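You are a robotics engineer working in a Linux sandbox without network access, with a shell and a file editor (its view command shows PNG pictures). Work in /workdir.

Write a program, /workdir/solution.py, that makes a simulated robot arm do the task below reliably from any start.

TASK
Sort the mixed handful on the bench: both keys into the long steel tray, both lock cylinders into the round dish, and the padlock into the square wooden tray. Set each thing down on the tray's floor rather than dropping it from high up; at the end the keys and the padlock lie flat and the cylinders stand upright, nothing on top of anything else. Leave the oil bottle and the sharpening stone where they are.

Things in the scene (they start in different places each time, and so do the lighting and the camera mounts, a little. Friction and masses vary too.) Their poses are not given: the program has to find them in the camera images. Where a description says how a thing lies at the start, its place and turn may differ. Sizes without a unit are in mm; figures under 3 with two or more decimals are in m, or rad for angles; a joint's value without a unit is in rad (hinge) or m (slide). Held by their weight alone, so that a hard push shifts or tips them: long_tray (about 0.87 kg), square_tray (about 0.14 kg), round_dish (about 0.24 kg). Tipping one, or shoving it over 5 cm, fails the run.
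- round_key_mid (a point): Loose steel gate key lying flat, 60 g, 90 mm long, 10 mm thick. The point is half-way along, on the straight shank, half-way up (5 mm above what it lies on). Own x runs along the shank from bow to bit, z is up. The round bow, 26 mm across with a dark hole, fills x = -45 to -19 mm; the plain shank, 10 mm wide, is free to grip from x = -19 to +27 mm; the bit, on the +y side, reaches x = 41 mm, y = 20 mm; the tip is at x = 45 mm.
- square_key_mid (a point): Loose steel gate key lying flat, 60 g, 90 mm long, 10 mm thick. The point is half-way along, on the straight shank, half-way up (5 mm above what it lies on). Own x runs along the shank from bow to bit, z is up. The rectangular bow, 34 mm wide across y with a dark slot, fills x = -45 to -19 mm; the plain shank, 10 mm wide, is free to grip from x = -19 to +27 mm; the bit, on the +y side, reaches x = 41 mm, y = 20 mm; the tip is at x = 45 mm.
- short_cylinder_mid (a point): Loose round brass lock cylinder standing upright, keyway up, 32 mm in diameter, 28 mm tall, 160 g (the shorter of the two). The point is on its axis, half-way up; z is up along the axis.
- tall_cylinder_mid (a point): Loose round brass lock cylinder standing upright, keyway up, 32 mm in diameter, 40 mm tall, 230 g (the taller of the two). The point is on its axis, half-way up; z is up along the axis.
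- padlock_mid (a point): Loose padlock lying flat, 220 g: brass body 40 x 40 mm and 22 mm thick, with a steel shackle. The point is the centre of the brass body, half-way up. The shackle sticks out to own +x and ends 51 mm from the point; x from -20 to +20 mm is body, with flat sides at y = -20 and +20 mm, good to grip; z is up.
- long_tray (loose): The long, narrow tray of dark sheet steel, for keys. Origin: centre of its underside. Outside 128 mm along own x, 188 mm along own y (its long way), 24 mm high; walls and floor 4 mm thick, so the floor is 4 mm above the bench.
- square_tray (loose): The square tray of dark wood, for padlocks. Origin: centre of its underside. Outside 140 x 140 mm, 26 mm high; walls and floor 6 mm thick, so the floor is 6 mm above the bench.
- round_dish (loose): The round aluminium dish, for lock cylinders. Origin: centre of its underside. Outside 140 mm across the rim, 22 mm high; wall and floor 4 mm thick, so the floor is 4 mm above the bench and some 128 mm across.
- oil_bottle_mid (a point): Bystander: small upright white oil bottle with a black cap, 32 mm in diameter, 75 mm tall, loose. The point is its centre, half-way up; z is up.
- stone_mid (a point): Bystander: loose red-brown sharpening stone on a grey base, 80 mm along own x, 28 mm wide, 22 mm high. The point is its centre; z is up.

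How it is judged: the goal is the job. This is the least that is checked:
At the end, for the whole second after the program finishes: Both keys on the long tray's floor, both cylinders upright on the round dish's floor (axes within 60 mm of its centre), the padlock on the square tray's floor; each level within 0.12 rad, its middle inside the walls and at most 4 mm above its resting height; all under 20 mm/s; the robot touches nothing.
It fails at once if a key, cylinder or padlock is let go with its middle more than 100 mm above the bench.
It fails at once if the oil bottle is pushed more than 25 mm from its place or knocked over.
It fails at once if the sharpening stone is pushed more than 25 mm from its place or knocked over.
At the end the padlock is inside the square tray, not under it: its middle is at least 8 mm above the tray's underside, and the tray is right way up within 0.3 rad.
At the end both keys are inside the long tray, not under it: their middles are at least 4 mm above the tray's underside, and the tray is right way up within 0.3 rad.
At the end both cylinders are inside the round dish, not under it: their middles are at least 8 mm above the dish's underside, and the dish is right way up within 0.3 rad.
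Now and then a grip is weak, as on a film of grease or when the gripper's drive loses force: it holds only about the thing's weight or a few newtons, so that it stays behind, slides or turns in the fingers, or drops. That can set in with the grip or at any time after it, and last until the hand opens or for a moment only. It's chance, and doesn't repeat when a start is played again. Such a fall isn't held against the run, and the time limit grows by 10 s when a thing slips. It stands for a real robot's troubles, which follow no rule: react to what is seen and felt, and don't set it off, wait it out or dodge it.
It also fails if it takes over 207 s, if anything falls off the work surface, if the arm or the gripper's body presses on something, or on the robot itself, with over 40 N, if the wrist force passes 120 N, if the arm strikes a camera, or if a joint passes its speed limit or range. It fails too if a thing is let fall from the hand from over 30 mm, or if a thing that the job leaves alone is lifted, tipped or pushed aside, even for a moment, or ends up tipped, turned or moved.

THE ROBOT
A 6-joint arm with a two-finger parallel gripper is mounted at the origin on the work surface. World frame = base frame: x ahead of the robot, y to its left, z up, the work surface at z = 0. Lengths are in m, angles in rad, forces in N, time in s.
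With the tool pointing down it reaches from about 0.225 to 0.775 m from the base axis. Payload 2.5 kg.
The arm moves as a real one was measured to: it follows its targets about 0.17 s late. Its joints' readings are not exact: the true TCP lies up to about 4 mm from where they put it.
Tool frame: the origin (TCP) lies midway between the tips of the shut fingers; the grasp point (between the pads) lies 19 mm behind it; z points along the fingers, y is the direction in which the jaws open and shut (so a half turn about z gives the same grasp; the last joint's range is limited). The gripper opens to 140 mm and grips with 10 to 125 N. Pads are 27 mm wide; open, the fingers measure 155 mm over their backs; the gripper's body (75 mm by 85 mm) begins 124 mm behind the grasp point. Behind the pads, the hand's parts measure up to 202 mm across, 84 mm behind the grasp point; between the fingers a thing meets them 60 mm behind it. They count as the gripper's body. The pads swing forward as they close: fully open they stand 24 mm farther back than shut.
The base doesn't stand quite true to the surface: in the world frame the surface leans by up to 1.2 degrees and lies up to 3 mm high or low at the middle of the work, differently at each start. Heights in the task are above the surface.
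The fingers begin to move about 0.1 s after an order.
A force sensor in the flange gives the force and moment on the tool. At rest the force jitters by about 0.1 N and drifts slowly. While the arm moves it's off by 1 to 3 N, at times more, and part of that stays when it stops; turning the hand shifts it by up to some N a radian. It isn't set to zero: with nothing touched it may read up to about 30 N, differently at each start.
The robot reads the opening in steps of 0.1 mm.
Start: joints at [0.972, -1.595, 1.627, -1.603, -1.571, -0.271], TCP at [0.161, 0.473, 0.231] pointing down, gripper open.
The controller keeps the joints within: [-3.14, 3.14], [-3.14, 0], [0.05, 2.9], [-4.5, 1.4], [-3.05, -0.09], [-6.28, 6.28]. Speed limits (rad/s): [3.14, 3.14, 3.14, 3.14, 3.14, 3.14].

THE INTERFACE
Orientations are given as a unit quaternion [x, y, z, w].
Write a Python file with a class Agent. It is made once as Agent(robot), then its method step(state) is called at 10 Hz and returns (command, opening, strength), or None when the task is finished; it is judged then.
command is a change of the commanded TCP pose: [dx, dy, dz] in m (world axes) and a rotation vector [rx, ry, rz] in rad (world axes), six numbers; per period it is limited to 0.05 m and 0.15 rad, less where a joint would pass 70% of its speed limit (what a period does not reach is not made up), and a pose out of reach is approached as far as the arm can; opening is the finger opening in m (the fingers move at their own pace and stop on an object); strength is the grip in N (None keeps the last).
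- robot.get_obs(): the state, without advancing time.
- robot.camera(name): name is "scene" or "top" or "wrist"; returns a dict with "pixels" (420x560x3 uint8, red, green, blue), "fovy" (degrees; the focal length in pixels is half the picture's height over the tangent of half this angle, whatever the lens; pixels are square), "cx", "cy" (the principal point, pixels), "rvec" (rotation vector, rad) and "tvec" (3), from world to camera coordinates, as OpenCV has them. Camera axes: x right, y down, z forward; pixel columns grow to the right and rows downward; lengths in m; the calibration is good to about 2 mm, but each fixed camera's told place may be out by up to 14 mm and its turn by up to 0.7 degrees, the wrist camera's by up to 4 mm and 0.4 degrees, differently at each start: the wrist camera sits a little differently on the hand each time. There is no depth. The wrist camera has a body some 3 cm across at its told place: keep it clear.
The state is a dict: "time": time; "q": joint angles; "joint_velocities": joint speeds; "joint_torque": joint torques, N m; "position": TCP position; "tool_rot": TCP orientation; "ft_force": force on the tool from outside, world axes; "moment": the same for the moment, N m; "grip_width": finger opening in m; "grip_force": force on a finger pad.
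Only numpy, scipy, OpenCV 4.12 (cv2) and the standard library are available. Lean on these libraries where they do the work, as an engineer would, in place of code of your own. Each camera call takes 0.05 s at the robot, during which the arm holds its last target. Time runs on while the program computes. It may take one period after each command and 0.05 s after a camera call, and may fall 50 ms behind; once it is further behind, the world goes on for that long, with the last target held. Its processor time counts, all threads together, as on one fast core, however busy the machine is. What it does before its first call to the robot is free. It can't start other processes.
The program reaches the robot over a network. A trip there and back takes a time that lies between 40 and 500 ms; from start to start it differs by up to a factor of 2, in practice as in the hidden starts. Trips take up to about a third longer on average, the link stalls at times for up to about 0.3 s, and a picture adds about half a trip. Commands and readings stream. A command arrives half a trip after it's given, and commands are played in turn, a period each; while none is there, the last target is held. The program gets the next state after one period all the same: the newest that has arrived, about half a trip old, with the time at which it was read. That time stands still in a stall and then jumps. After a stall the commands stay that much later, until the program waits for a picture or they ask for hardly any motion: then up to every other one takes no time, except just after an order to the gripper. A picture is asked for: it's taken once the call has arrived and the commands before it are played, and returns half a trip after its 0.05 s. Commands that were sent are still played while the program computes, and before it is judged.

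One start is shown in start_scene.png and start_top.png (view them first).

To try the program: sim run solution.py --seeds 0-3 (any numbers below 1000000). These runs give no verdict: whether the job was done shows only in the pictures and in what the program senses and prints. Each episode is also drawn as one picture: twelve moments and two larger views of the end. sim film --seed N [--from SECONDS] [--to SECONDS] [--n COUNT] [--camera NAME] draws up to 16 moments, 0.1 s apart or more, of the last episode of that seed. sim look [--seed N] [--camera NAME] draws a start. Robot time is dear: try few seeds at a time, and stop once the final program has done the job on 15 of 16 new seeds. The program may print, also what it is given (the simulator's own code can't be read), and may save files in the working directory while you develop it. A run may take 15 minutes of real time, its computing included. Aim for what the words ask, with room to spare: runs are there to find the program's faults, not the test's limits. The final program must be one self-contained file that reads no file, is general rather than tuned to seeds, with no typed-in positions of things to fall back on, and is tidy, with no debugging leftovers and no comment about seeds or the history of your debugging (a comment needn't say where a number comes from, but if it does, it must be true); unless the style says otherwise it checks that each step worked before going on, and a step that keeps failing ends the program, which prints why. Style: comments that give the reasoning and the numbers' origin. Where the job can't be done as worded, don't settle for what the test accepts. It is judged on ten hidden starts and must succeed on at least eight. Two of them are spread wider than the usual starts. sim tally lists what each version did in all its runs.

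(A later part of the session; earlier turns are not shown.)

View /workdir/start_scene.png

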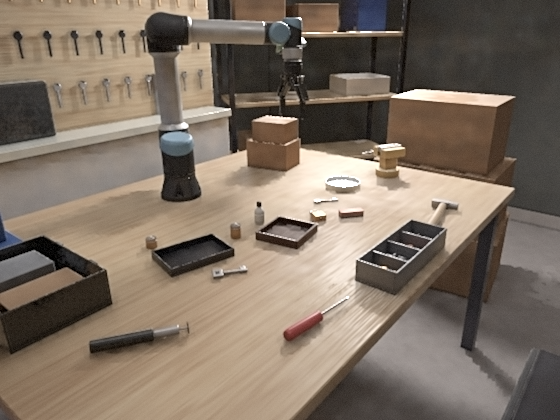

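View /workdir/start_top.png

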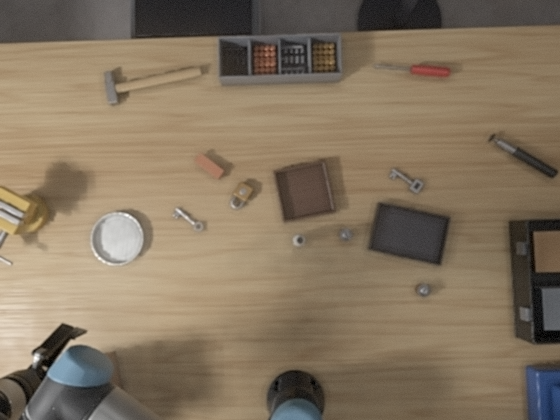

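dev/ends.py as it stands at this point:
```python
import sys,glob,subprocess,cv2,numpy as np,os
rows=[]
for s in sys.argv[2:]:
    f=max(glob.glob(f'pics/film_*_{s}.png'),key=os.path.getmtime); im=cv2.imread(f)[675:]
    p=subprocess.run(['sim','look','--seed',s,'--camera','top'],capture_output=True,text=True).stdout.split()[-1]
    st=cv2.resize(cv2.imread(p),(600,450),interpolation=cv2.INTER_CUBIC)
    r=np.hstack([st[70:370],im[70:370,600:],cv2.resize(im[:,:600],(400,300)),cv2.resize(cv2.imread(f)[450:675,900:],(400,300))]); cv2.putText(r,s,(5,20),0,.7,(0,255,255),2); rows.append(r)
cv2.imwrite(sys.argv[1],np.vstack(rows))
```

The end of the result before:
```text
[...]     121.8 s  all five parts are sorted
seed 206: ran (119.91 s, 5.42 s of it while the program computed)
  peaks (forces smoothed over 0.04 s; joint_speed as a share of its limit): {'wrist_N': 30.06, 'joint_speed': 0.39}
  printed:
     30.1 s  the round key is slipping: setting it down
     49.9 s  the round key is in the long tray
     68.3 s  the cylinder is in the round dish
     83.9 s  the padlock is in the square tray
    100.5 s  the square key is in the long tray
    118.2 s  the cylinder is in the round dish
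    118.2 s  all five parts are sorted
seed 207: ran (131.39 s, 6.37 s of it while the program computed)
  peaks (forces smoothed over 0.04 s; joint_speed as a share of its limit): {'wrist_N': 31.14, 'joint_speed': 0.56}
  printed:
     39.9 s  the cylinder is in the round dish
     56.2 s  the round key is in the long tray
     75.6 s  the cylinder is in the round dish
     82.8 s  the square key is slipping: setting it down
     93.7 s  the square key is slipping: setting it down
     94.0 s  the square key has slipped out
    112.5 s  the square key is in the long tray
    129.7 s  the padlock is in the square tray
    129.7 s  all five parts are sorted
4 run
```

```bash
cd /workdir; sim run solution.py --seeds 208-211 | grep -v drawn; sim run solution.py --seeds 212-215 | grep -v drawn; python3 dev/ends.py e1.png 200 201 202 203; python3 dev/ends.py e2.png 204 205 206 207; python3 dev/ends.py e3.png 208 209 210 211; python3 dev/ends.py e4.png 212 213 214 215
```

View /workdir/e1.png

View /workdir/e2.png

View /workdir/e3.png

View /workdir/e4.png

```text
seed 208: ran (114.94 s, 5.67 s of it while the program computed)
  peaks (forces smoothed over 0.04 s; joint_speed as a share of its limit): {'wrist_N': 30.5, 'joint_speed': 0.52}
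  printed:
     37.4 s  the cylinder is in the round dish
     54.2 s  the cylinder is in the round dish
     61.2 s  the padlock is slipping: setting it down
     79.6 s  the padlock is in the square tray
     97.5 s  the round key is in the long tray
    112.5 s  the square key is in the long tray
    112.5 s  all five parts are sorted
seed 209: ran (122.48 s, 5.33 s of it while the program computed)
  peaks (forces smoothed over 0.04 s; joint_speed as a share of its limit): {'wrist_N': 32.2, 'joint_speed': 0.55}
  printed:
     42.3 s  the round key is in the long tray
     63.5 s  the cylinder is in the round dish
     82.0 s  the square key is in the long tray
    102.5 s  the padlock is in the square tray
    120.6 s  the cylinder is in the round dish
    120.6 s  all five parts are sorted
seed 210: ran (114.5 s, 5.07 s of it while the program computed)
  peaks (forces smoothed over 0.04 s; joint_speed as a share of its limit): {'wrist_N': 29.71, 'joint_speed': 0.43}
  printed:
     35.8 s  the padlock is in the square tray
     50.9 s  the round key is in the long tray
     58.3 s  the cylinder is slipping: setting it down
     58.6 s  the cylinder has slipped out
     76.8 s  the cylinder is in the round dish
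     95.1 s  the square key is in the long tray
    112.5 s  the cylinder is in the round dish
    112.5 s  all five parts are sorted
seed 211: ran (121.82 s, 4.76 s of it while the program computed)
  peaks (forces smoothed over 0.04 s; joint_speed as a share of its limit): {'wrist_N': 32.81, 'joint_speed': 0.5}
  printed:
     45.3 s  the padlock is in the square tray
     66.6 s  the cylinder is in the round dish
     83.8 s  the round key is in the long tray
    102.8 s  the cylinder is in the round dish
    119.9 s  the square key is in the long tray
    119.9 s  all five parts are sorted
4 run
seed 212: ran (124.24 s, 5.27 s of it while the program computed)
  peaks (forces smoothed over 0.04 s; joint_speed as a share of its limit): {'wrist_N': 27.43, 'joint_speed': 0.5}
  printed:
     38.4 s  the cylinder is in the round dish
     56.8 s  the cylinder is in the round dish
     64.7 s  the padlock is slipping: setting it down
     84.3 s  the padlock is in the square tray
    102.5 s  the round key is in the long tray
    122.2 s  the square key is in the long tray
    122.2 s  all five parts are sorted
seed 213: ran (121.8 s, 5.55 s of it while the program computed)
  peaks (forces smoothed over 0.04 s; joint_speed as a share of its limit): {'wrist_N': 27.28, 'joint_speed': 0.39}
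  printed:
     35.2 s  the cylinder is in the round dish
     44.5 s  the square key is slipping: setting it down
     65.8 s  the square key is in the long tray
     81.7 s  the round key is in the long tray
    101.4 s  the cylinder is in the round dish
    120.1 s  the padlock is in the square tray
    120.1 s  all five parts are sorted
seed 214: ran (114.52 s, 5.51 s of it while the program computed)
  peaks (forces smoothed over 0.04 s; joint_speed as a share of its limit): {'wrist_N': 30.38, 'joint_speed': 0.5}
  printed:
     42.8 s  the cylinder is in the round dish
     60.1 s  the padlock is in the square tray
     77.6 s  the square key is in the long tray
     92.9 s  the round key is in the long tray
    112.8 s  the cylinder is in the round dish
    112.8 s  all five parts are sorted
seed 215: ran (112.6 s, 5.29 s of it while the program computed)
  peaks (forces smoothed over 0.04 s; joint_speed as a share of its limit): {'wrist_N': 30.3, 'joint_speed': 0.56}
  printed:
     37.1 s  the cylinder is in the round dish
     53.7 s  the cylinder is in the round dish
     60.4 s  the padlock is slipping: setting it down
     78.9 s  the padlock is in the square tray
     94.0 s  the round key is in the long tray
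    110.4 s  the square key is in the long tray
    110.4 s  all five parts are sorted
4 run
```

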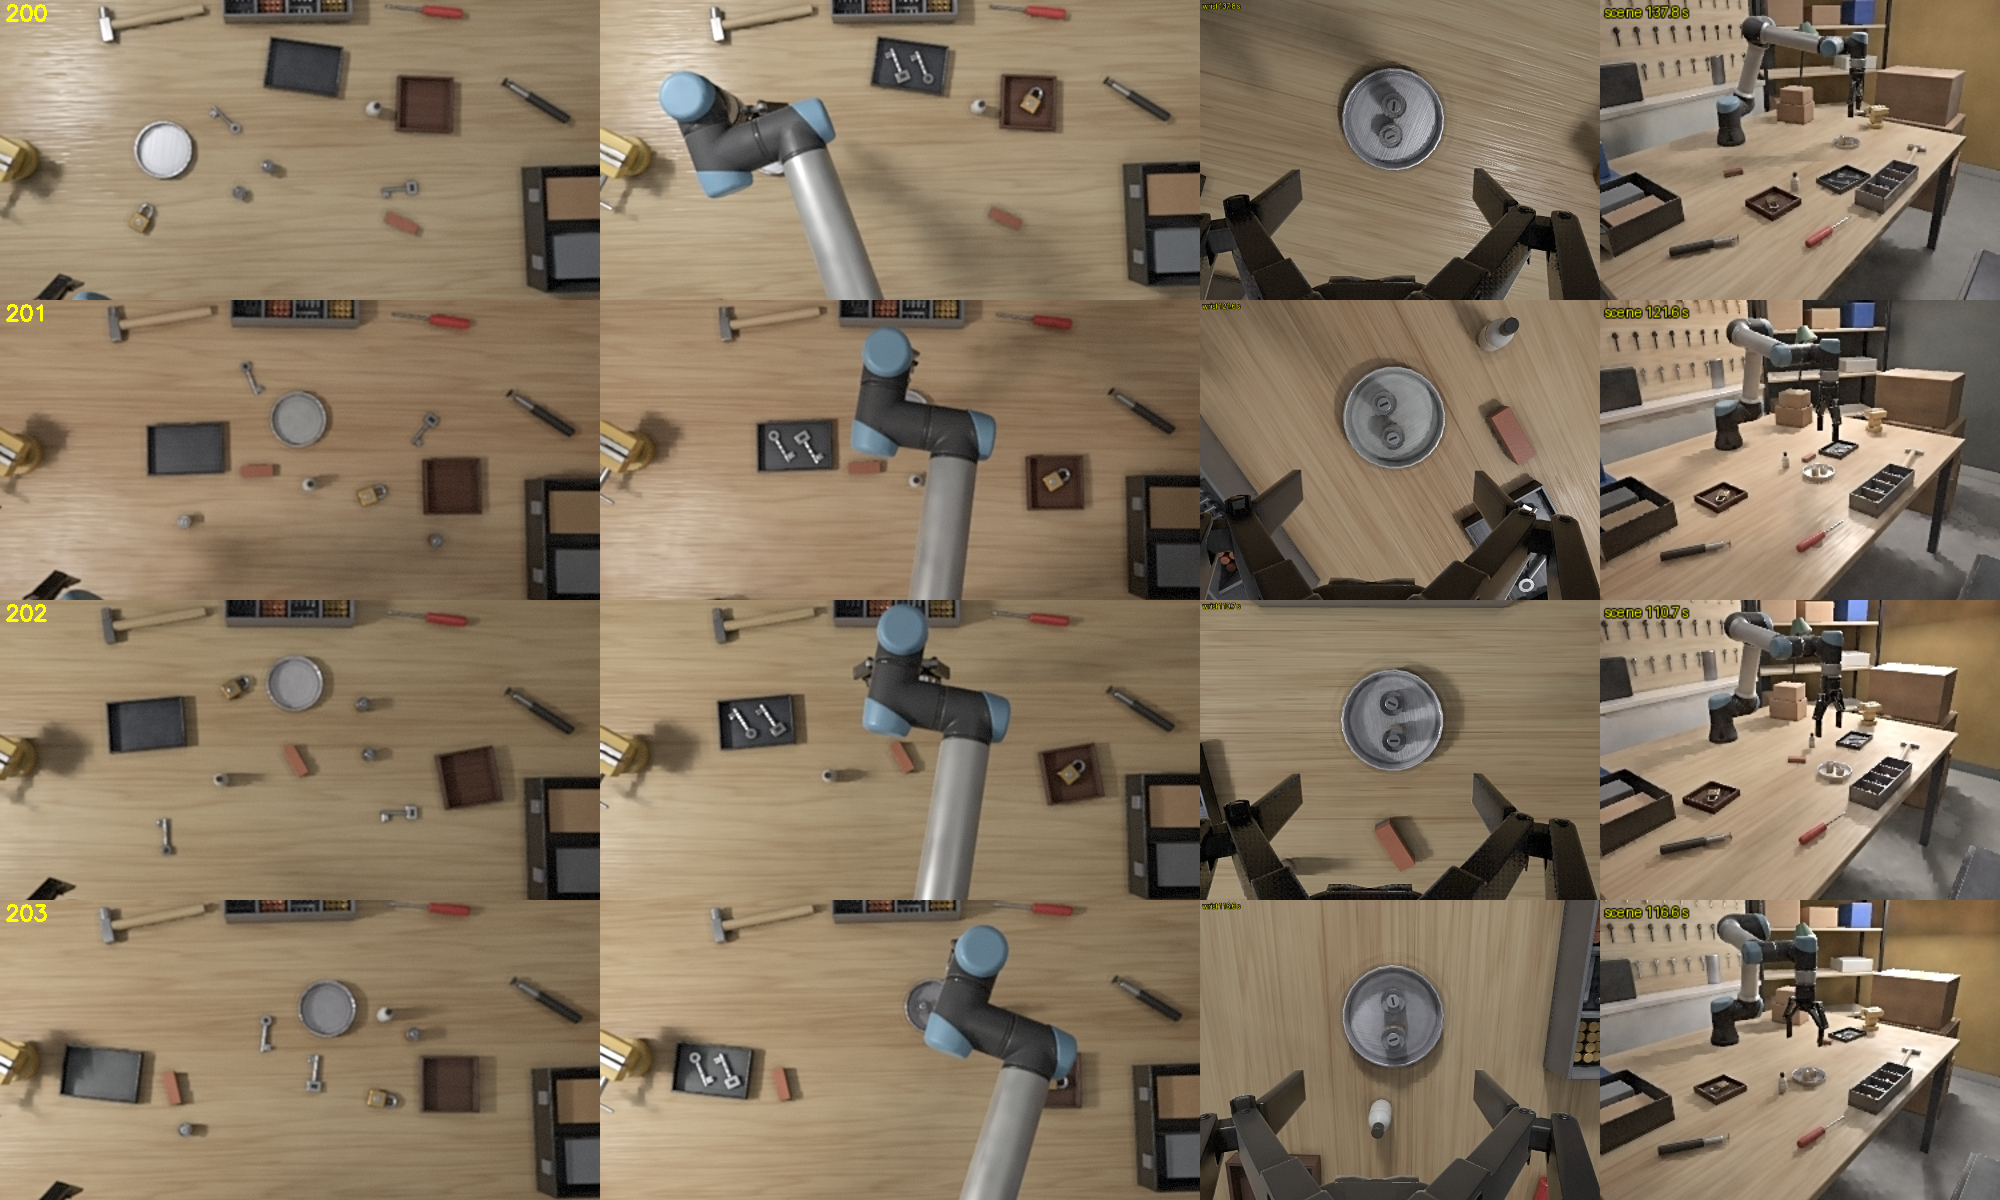

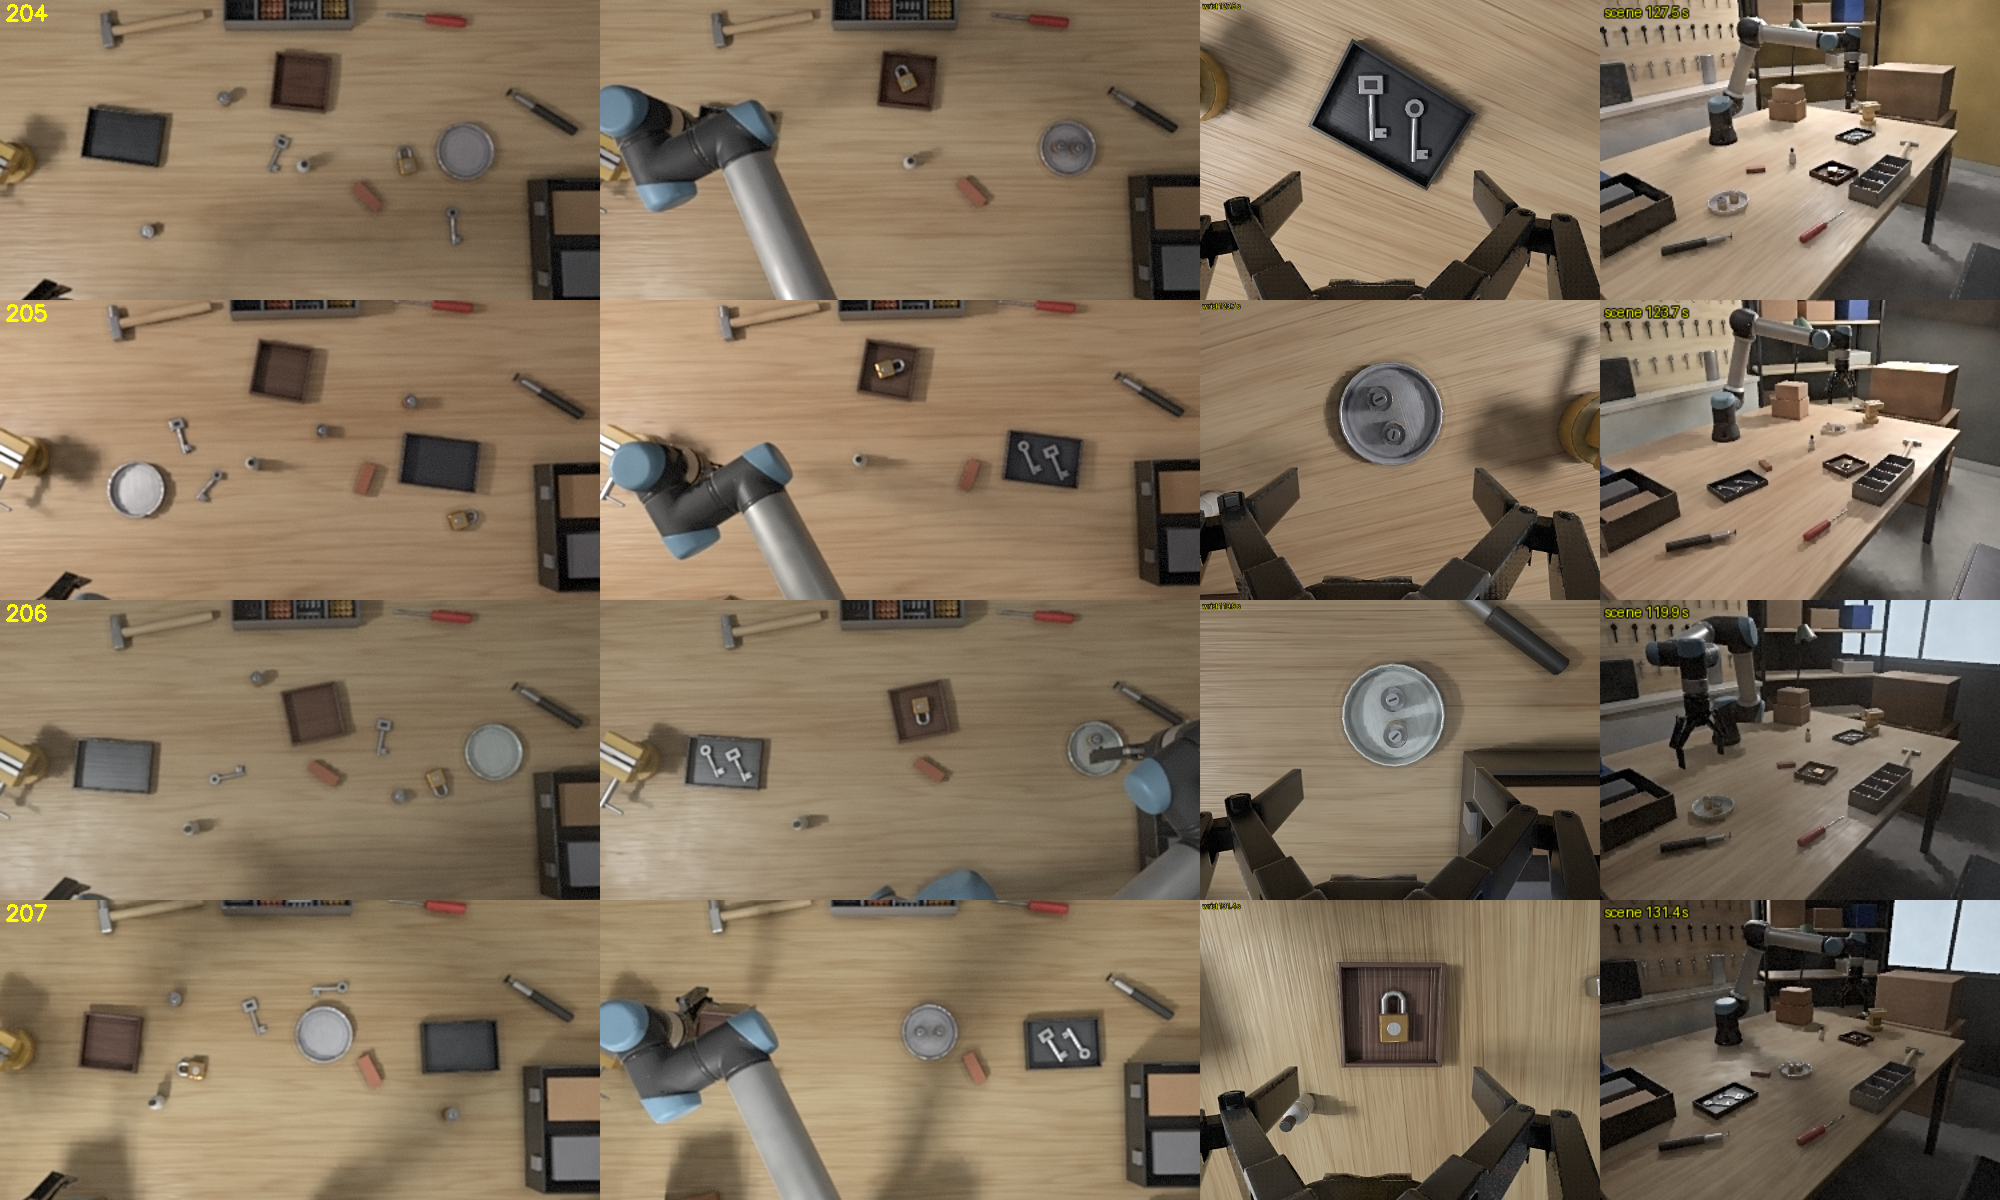

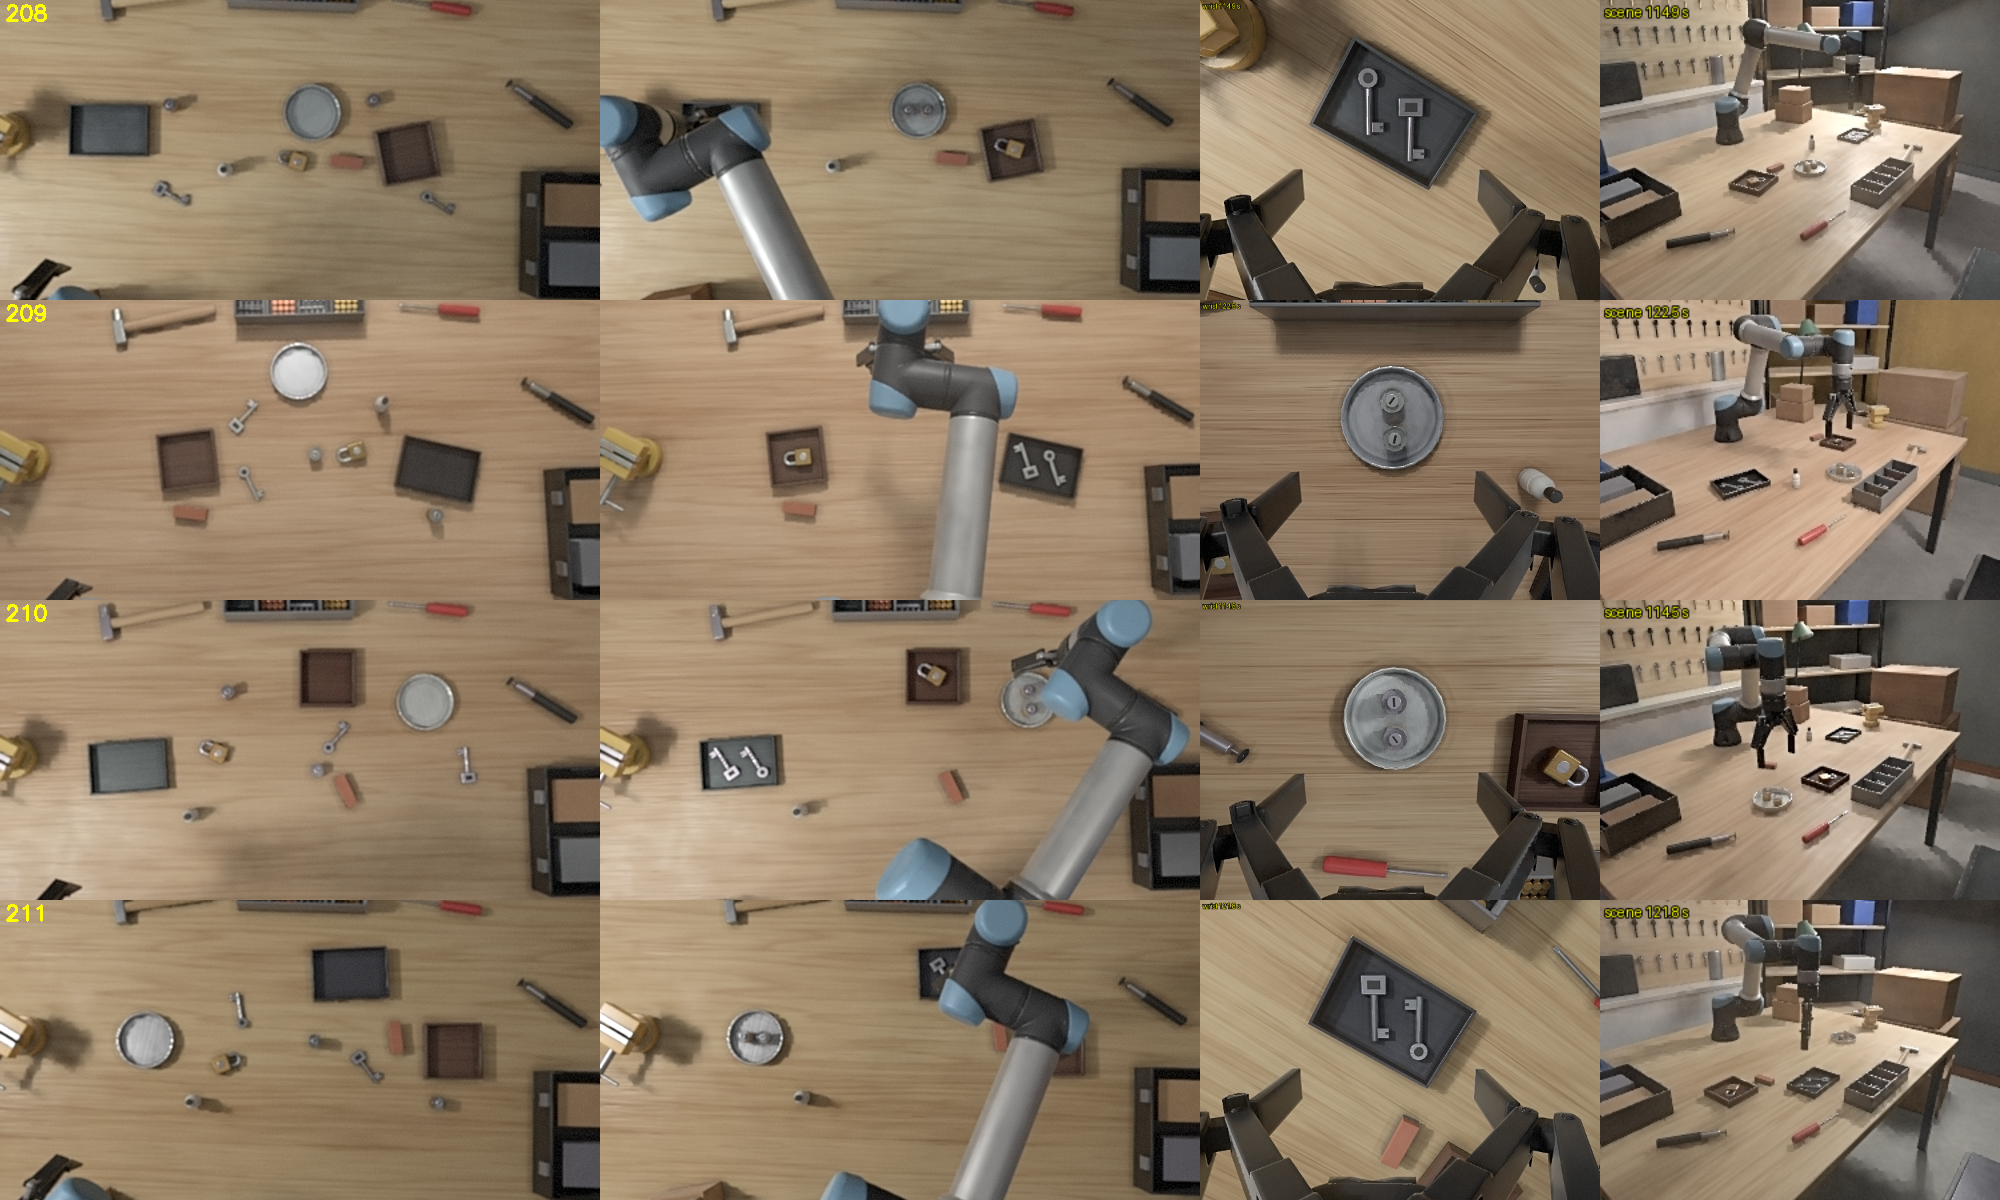

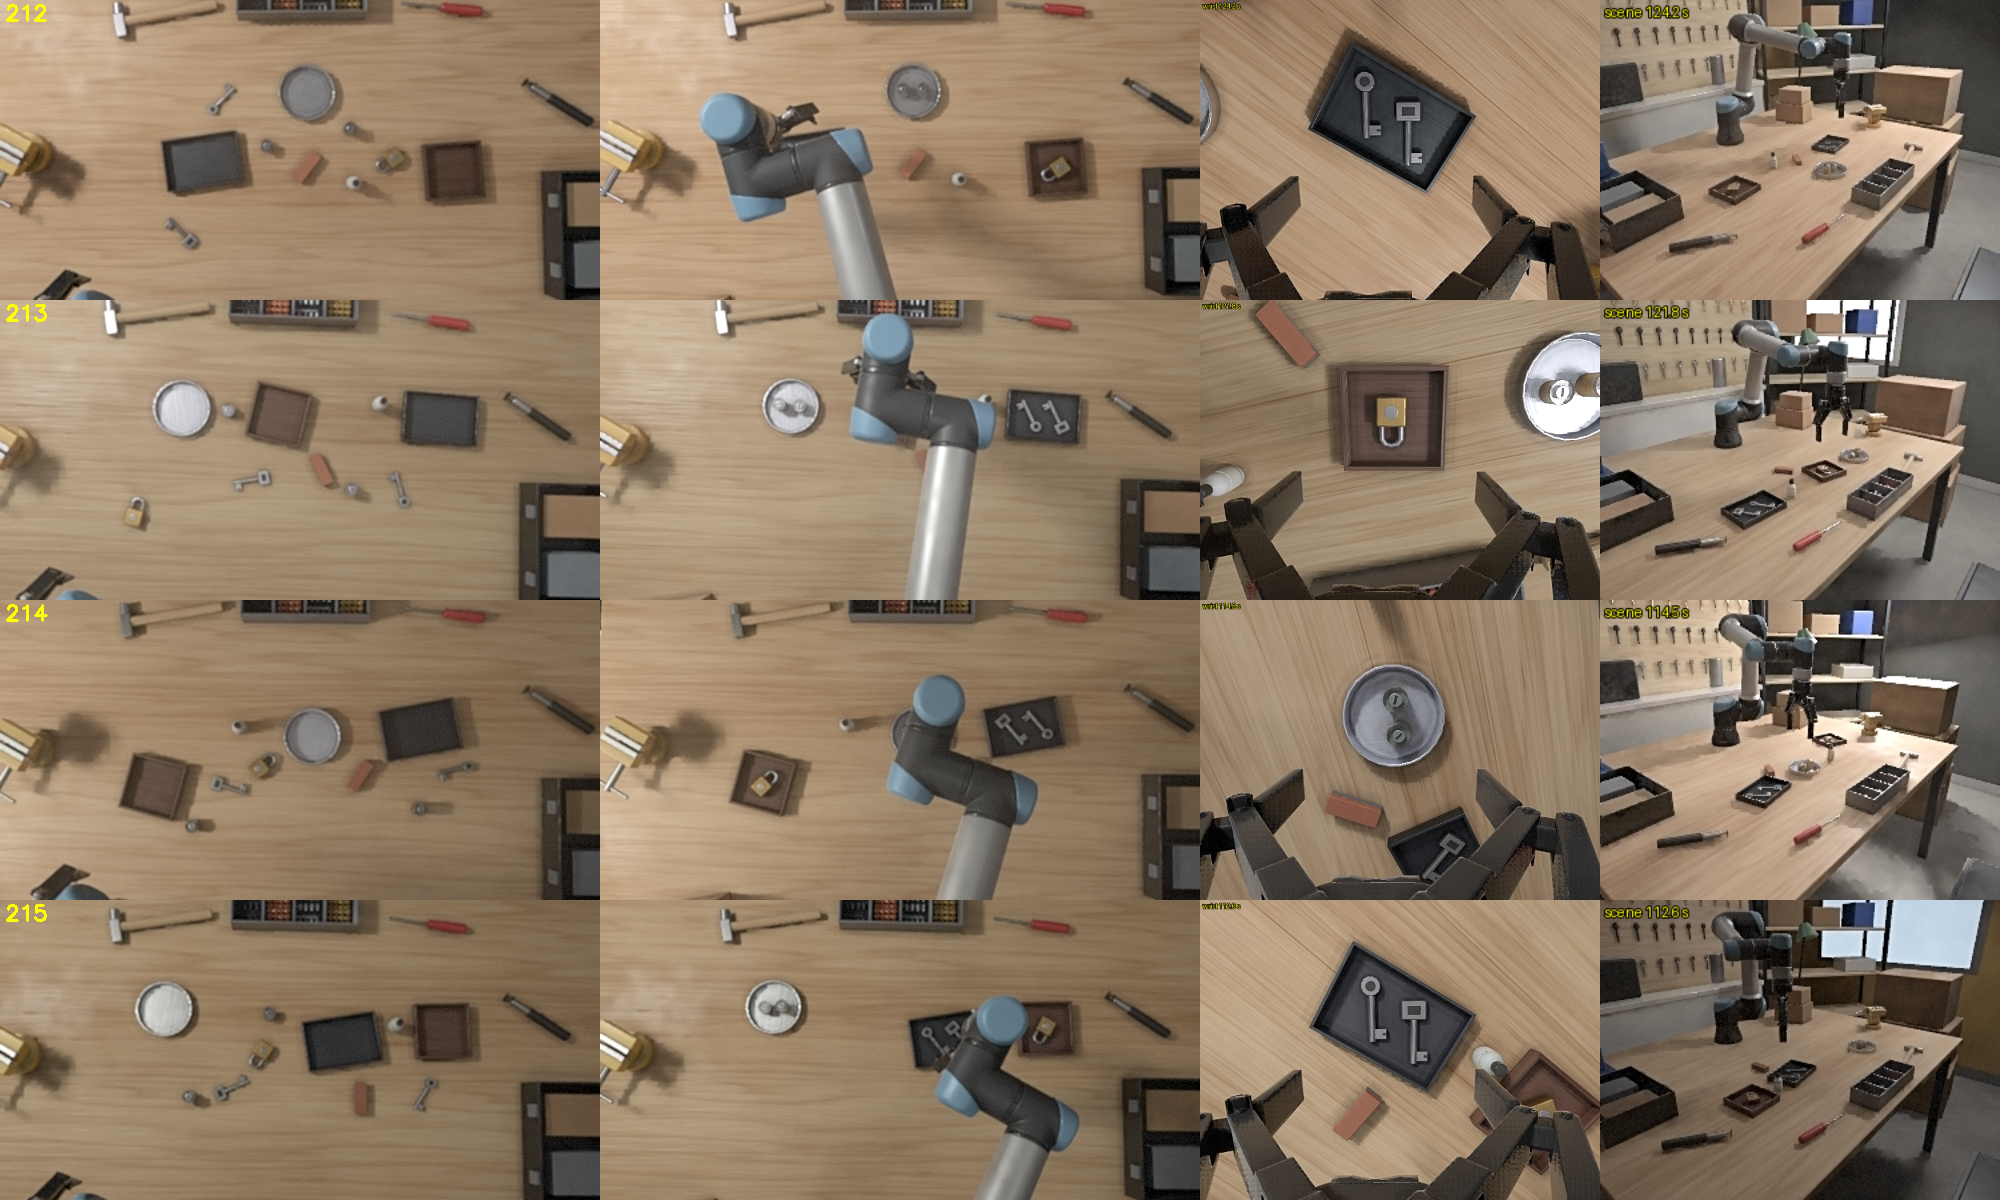

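```bash
cd /workdir && md5sum solution.py && python3 -m py_compile solution.py && wc -l solution.py && sim tally | tail -40
```

```text
f639ef73aace04e4611a57e214ec540d  solution.py
1108 solution.py
versions 1-3: 5 runs
version 4, dev/explore3.py: 6 runs, on seeds 3-8; peak wrist force 2 N, highest fall 0 mm, largest shift of a thing to be left alone 0 mm
version 5, dev/run.py: 2 runs, on seeds 0-1; peak wrist force 130 N, highest fall 0 mm, largest shift of a thing to be left alone 0 mm
version 6, dev/run.py: 2 runs, on seeds 0-1; peak wrist force 26 N, highest fall 0 mm, largest shift of a thing to be left alone 0 mm
version 7, dev/run.py: 4 runs, on seeds 1-4; peak wrist force 43 N, highest fall 0 mm, largest shift of a thing to be left alone 0 mm
version 8, dev/run.py: 2 runs, on seeds 0-1; peak wrist force 47 N, highest fall 0 mm, largest shift of a thing to be left alone 0 mm
version 9, dev/run.py: 4 runs, on seeds 5-8; peak wrist force 39 N, highest fall 15 mm, largest shift of a thing to be left alone 0 mm
version 10, dev/run.py: 4 runs, on seeds 10-13; peak wrist force 35 N, highest fall 0 mm, largest shift of a thing to be left alone 0 mm
version 11, dev/run.py: 4 runs, on seeds 14-17; peak wrist force 104 N, highest fall 4 mm, largest shift of a thing to be left alone 0 mm
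version 12, solution.py: 8 runs, on seeds 100-107; peak wrist force 37 N, highest fall 0 mm, largest shift of a thing to be left alone 0 mm
version 13, dev/run.py: 2 runs, on seeds 104,106; peak wrist force 34 N, highest fall 0 mm, largest shift of a thing to be left alone 0 mm
version 14, dev/run.py: 3 runs, on seeds 5,7,106; peak wrist force 30 N, highest fall 1 mm, largest shift of a thing to be left alone 0 mm
version 15, solution.py as it stands: 16 runs, on seeds 200-215; peak wrist force 33 N, highest fall 21 mm, largest shift of a thing to be left alone 0 mm
```

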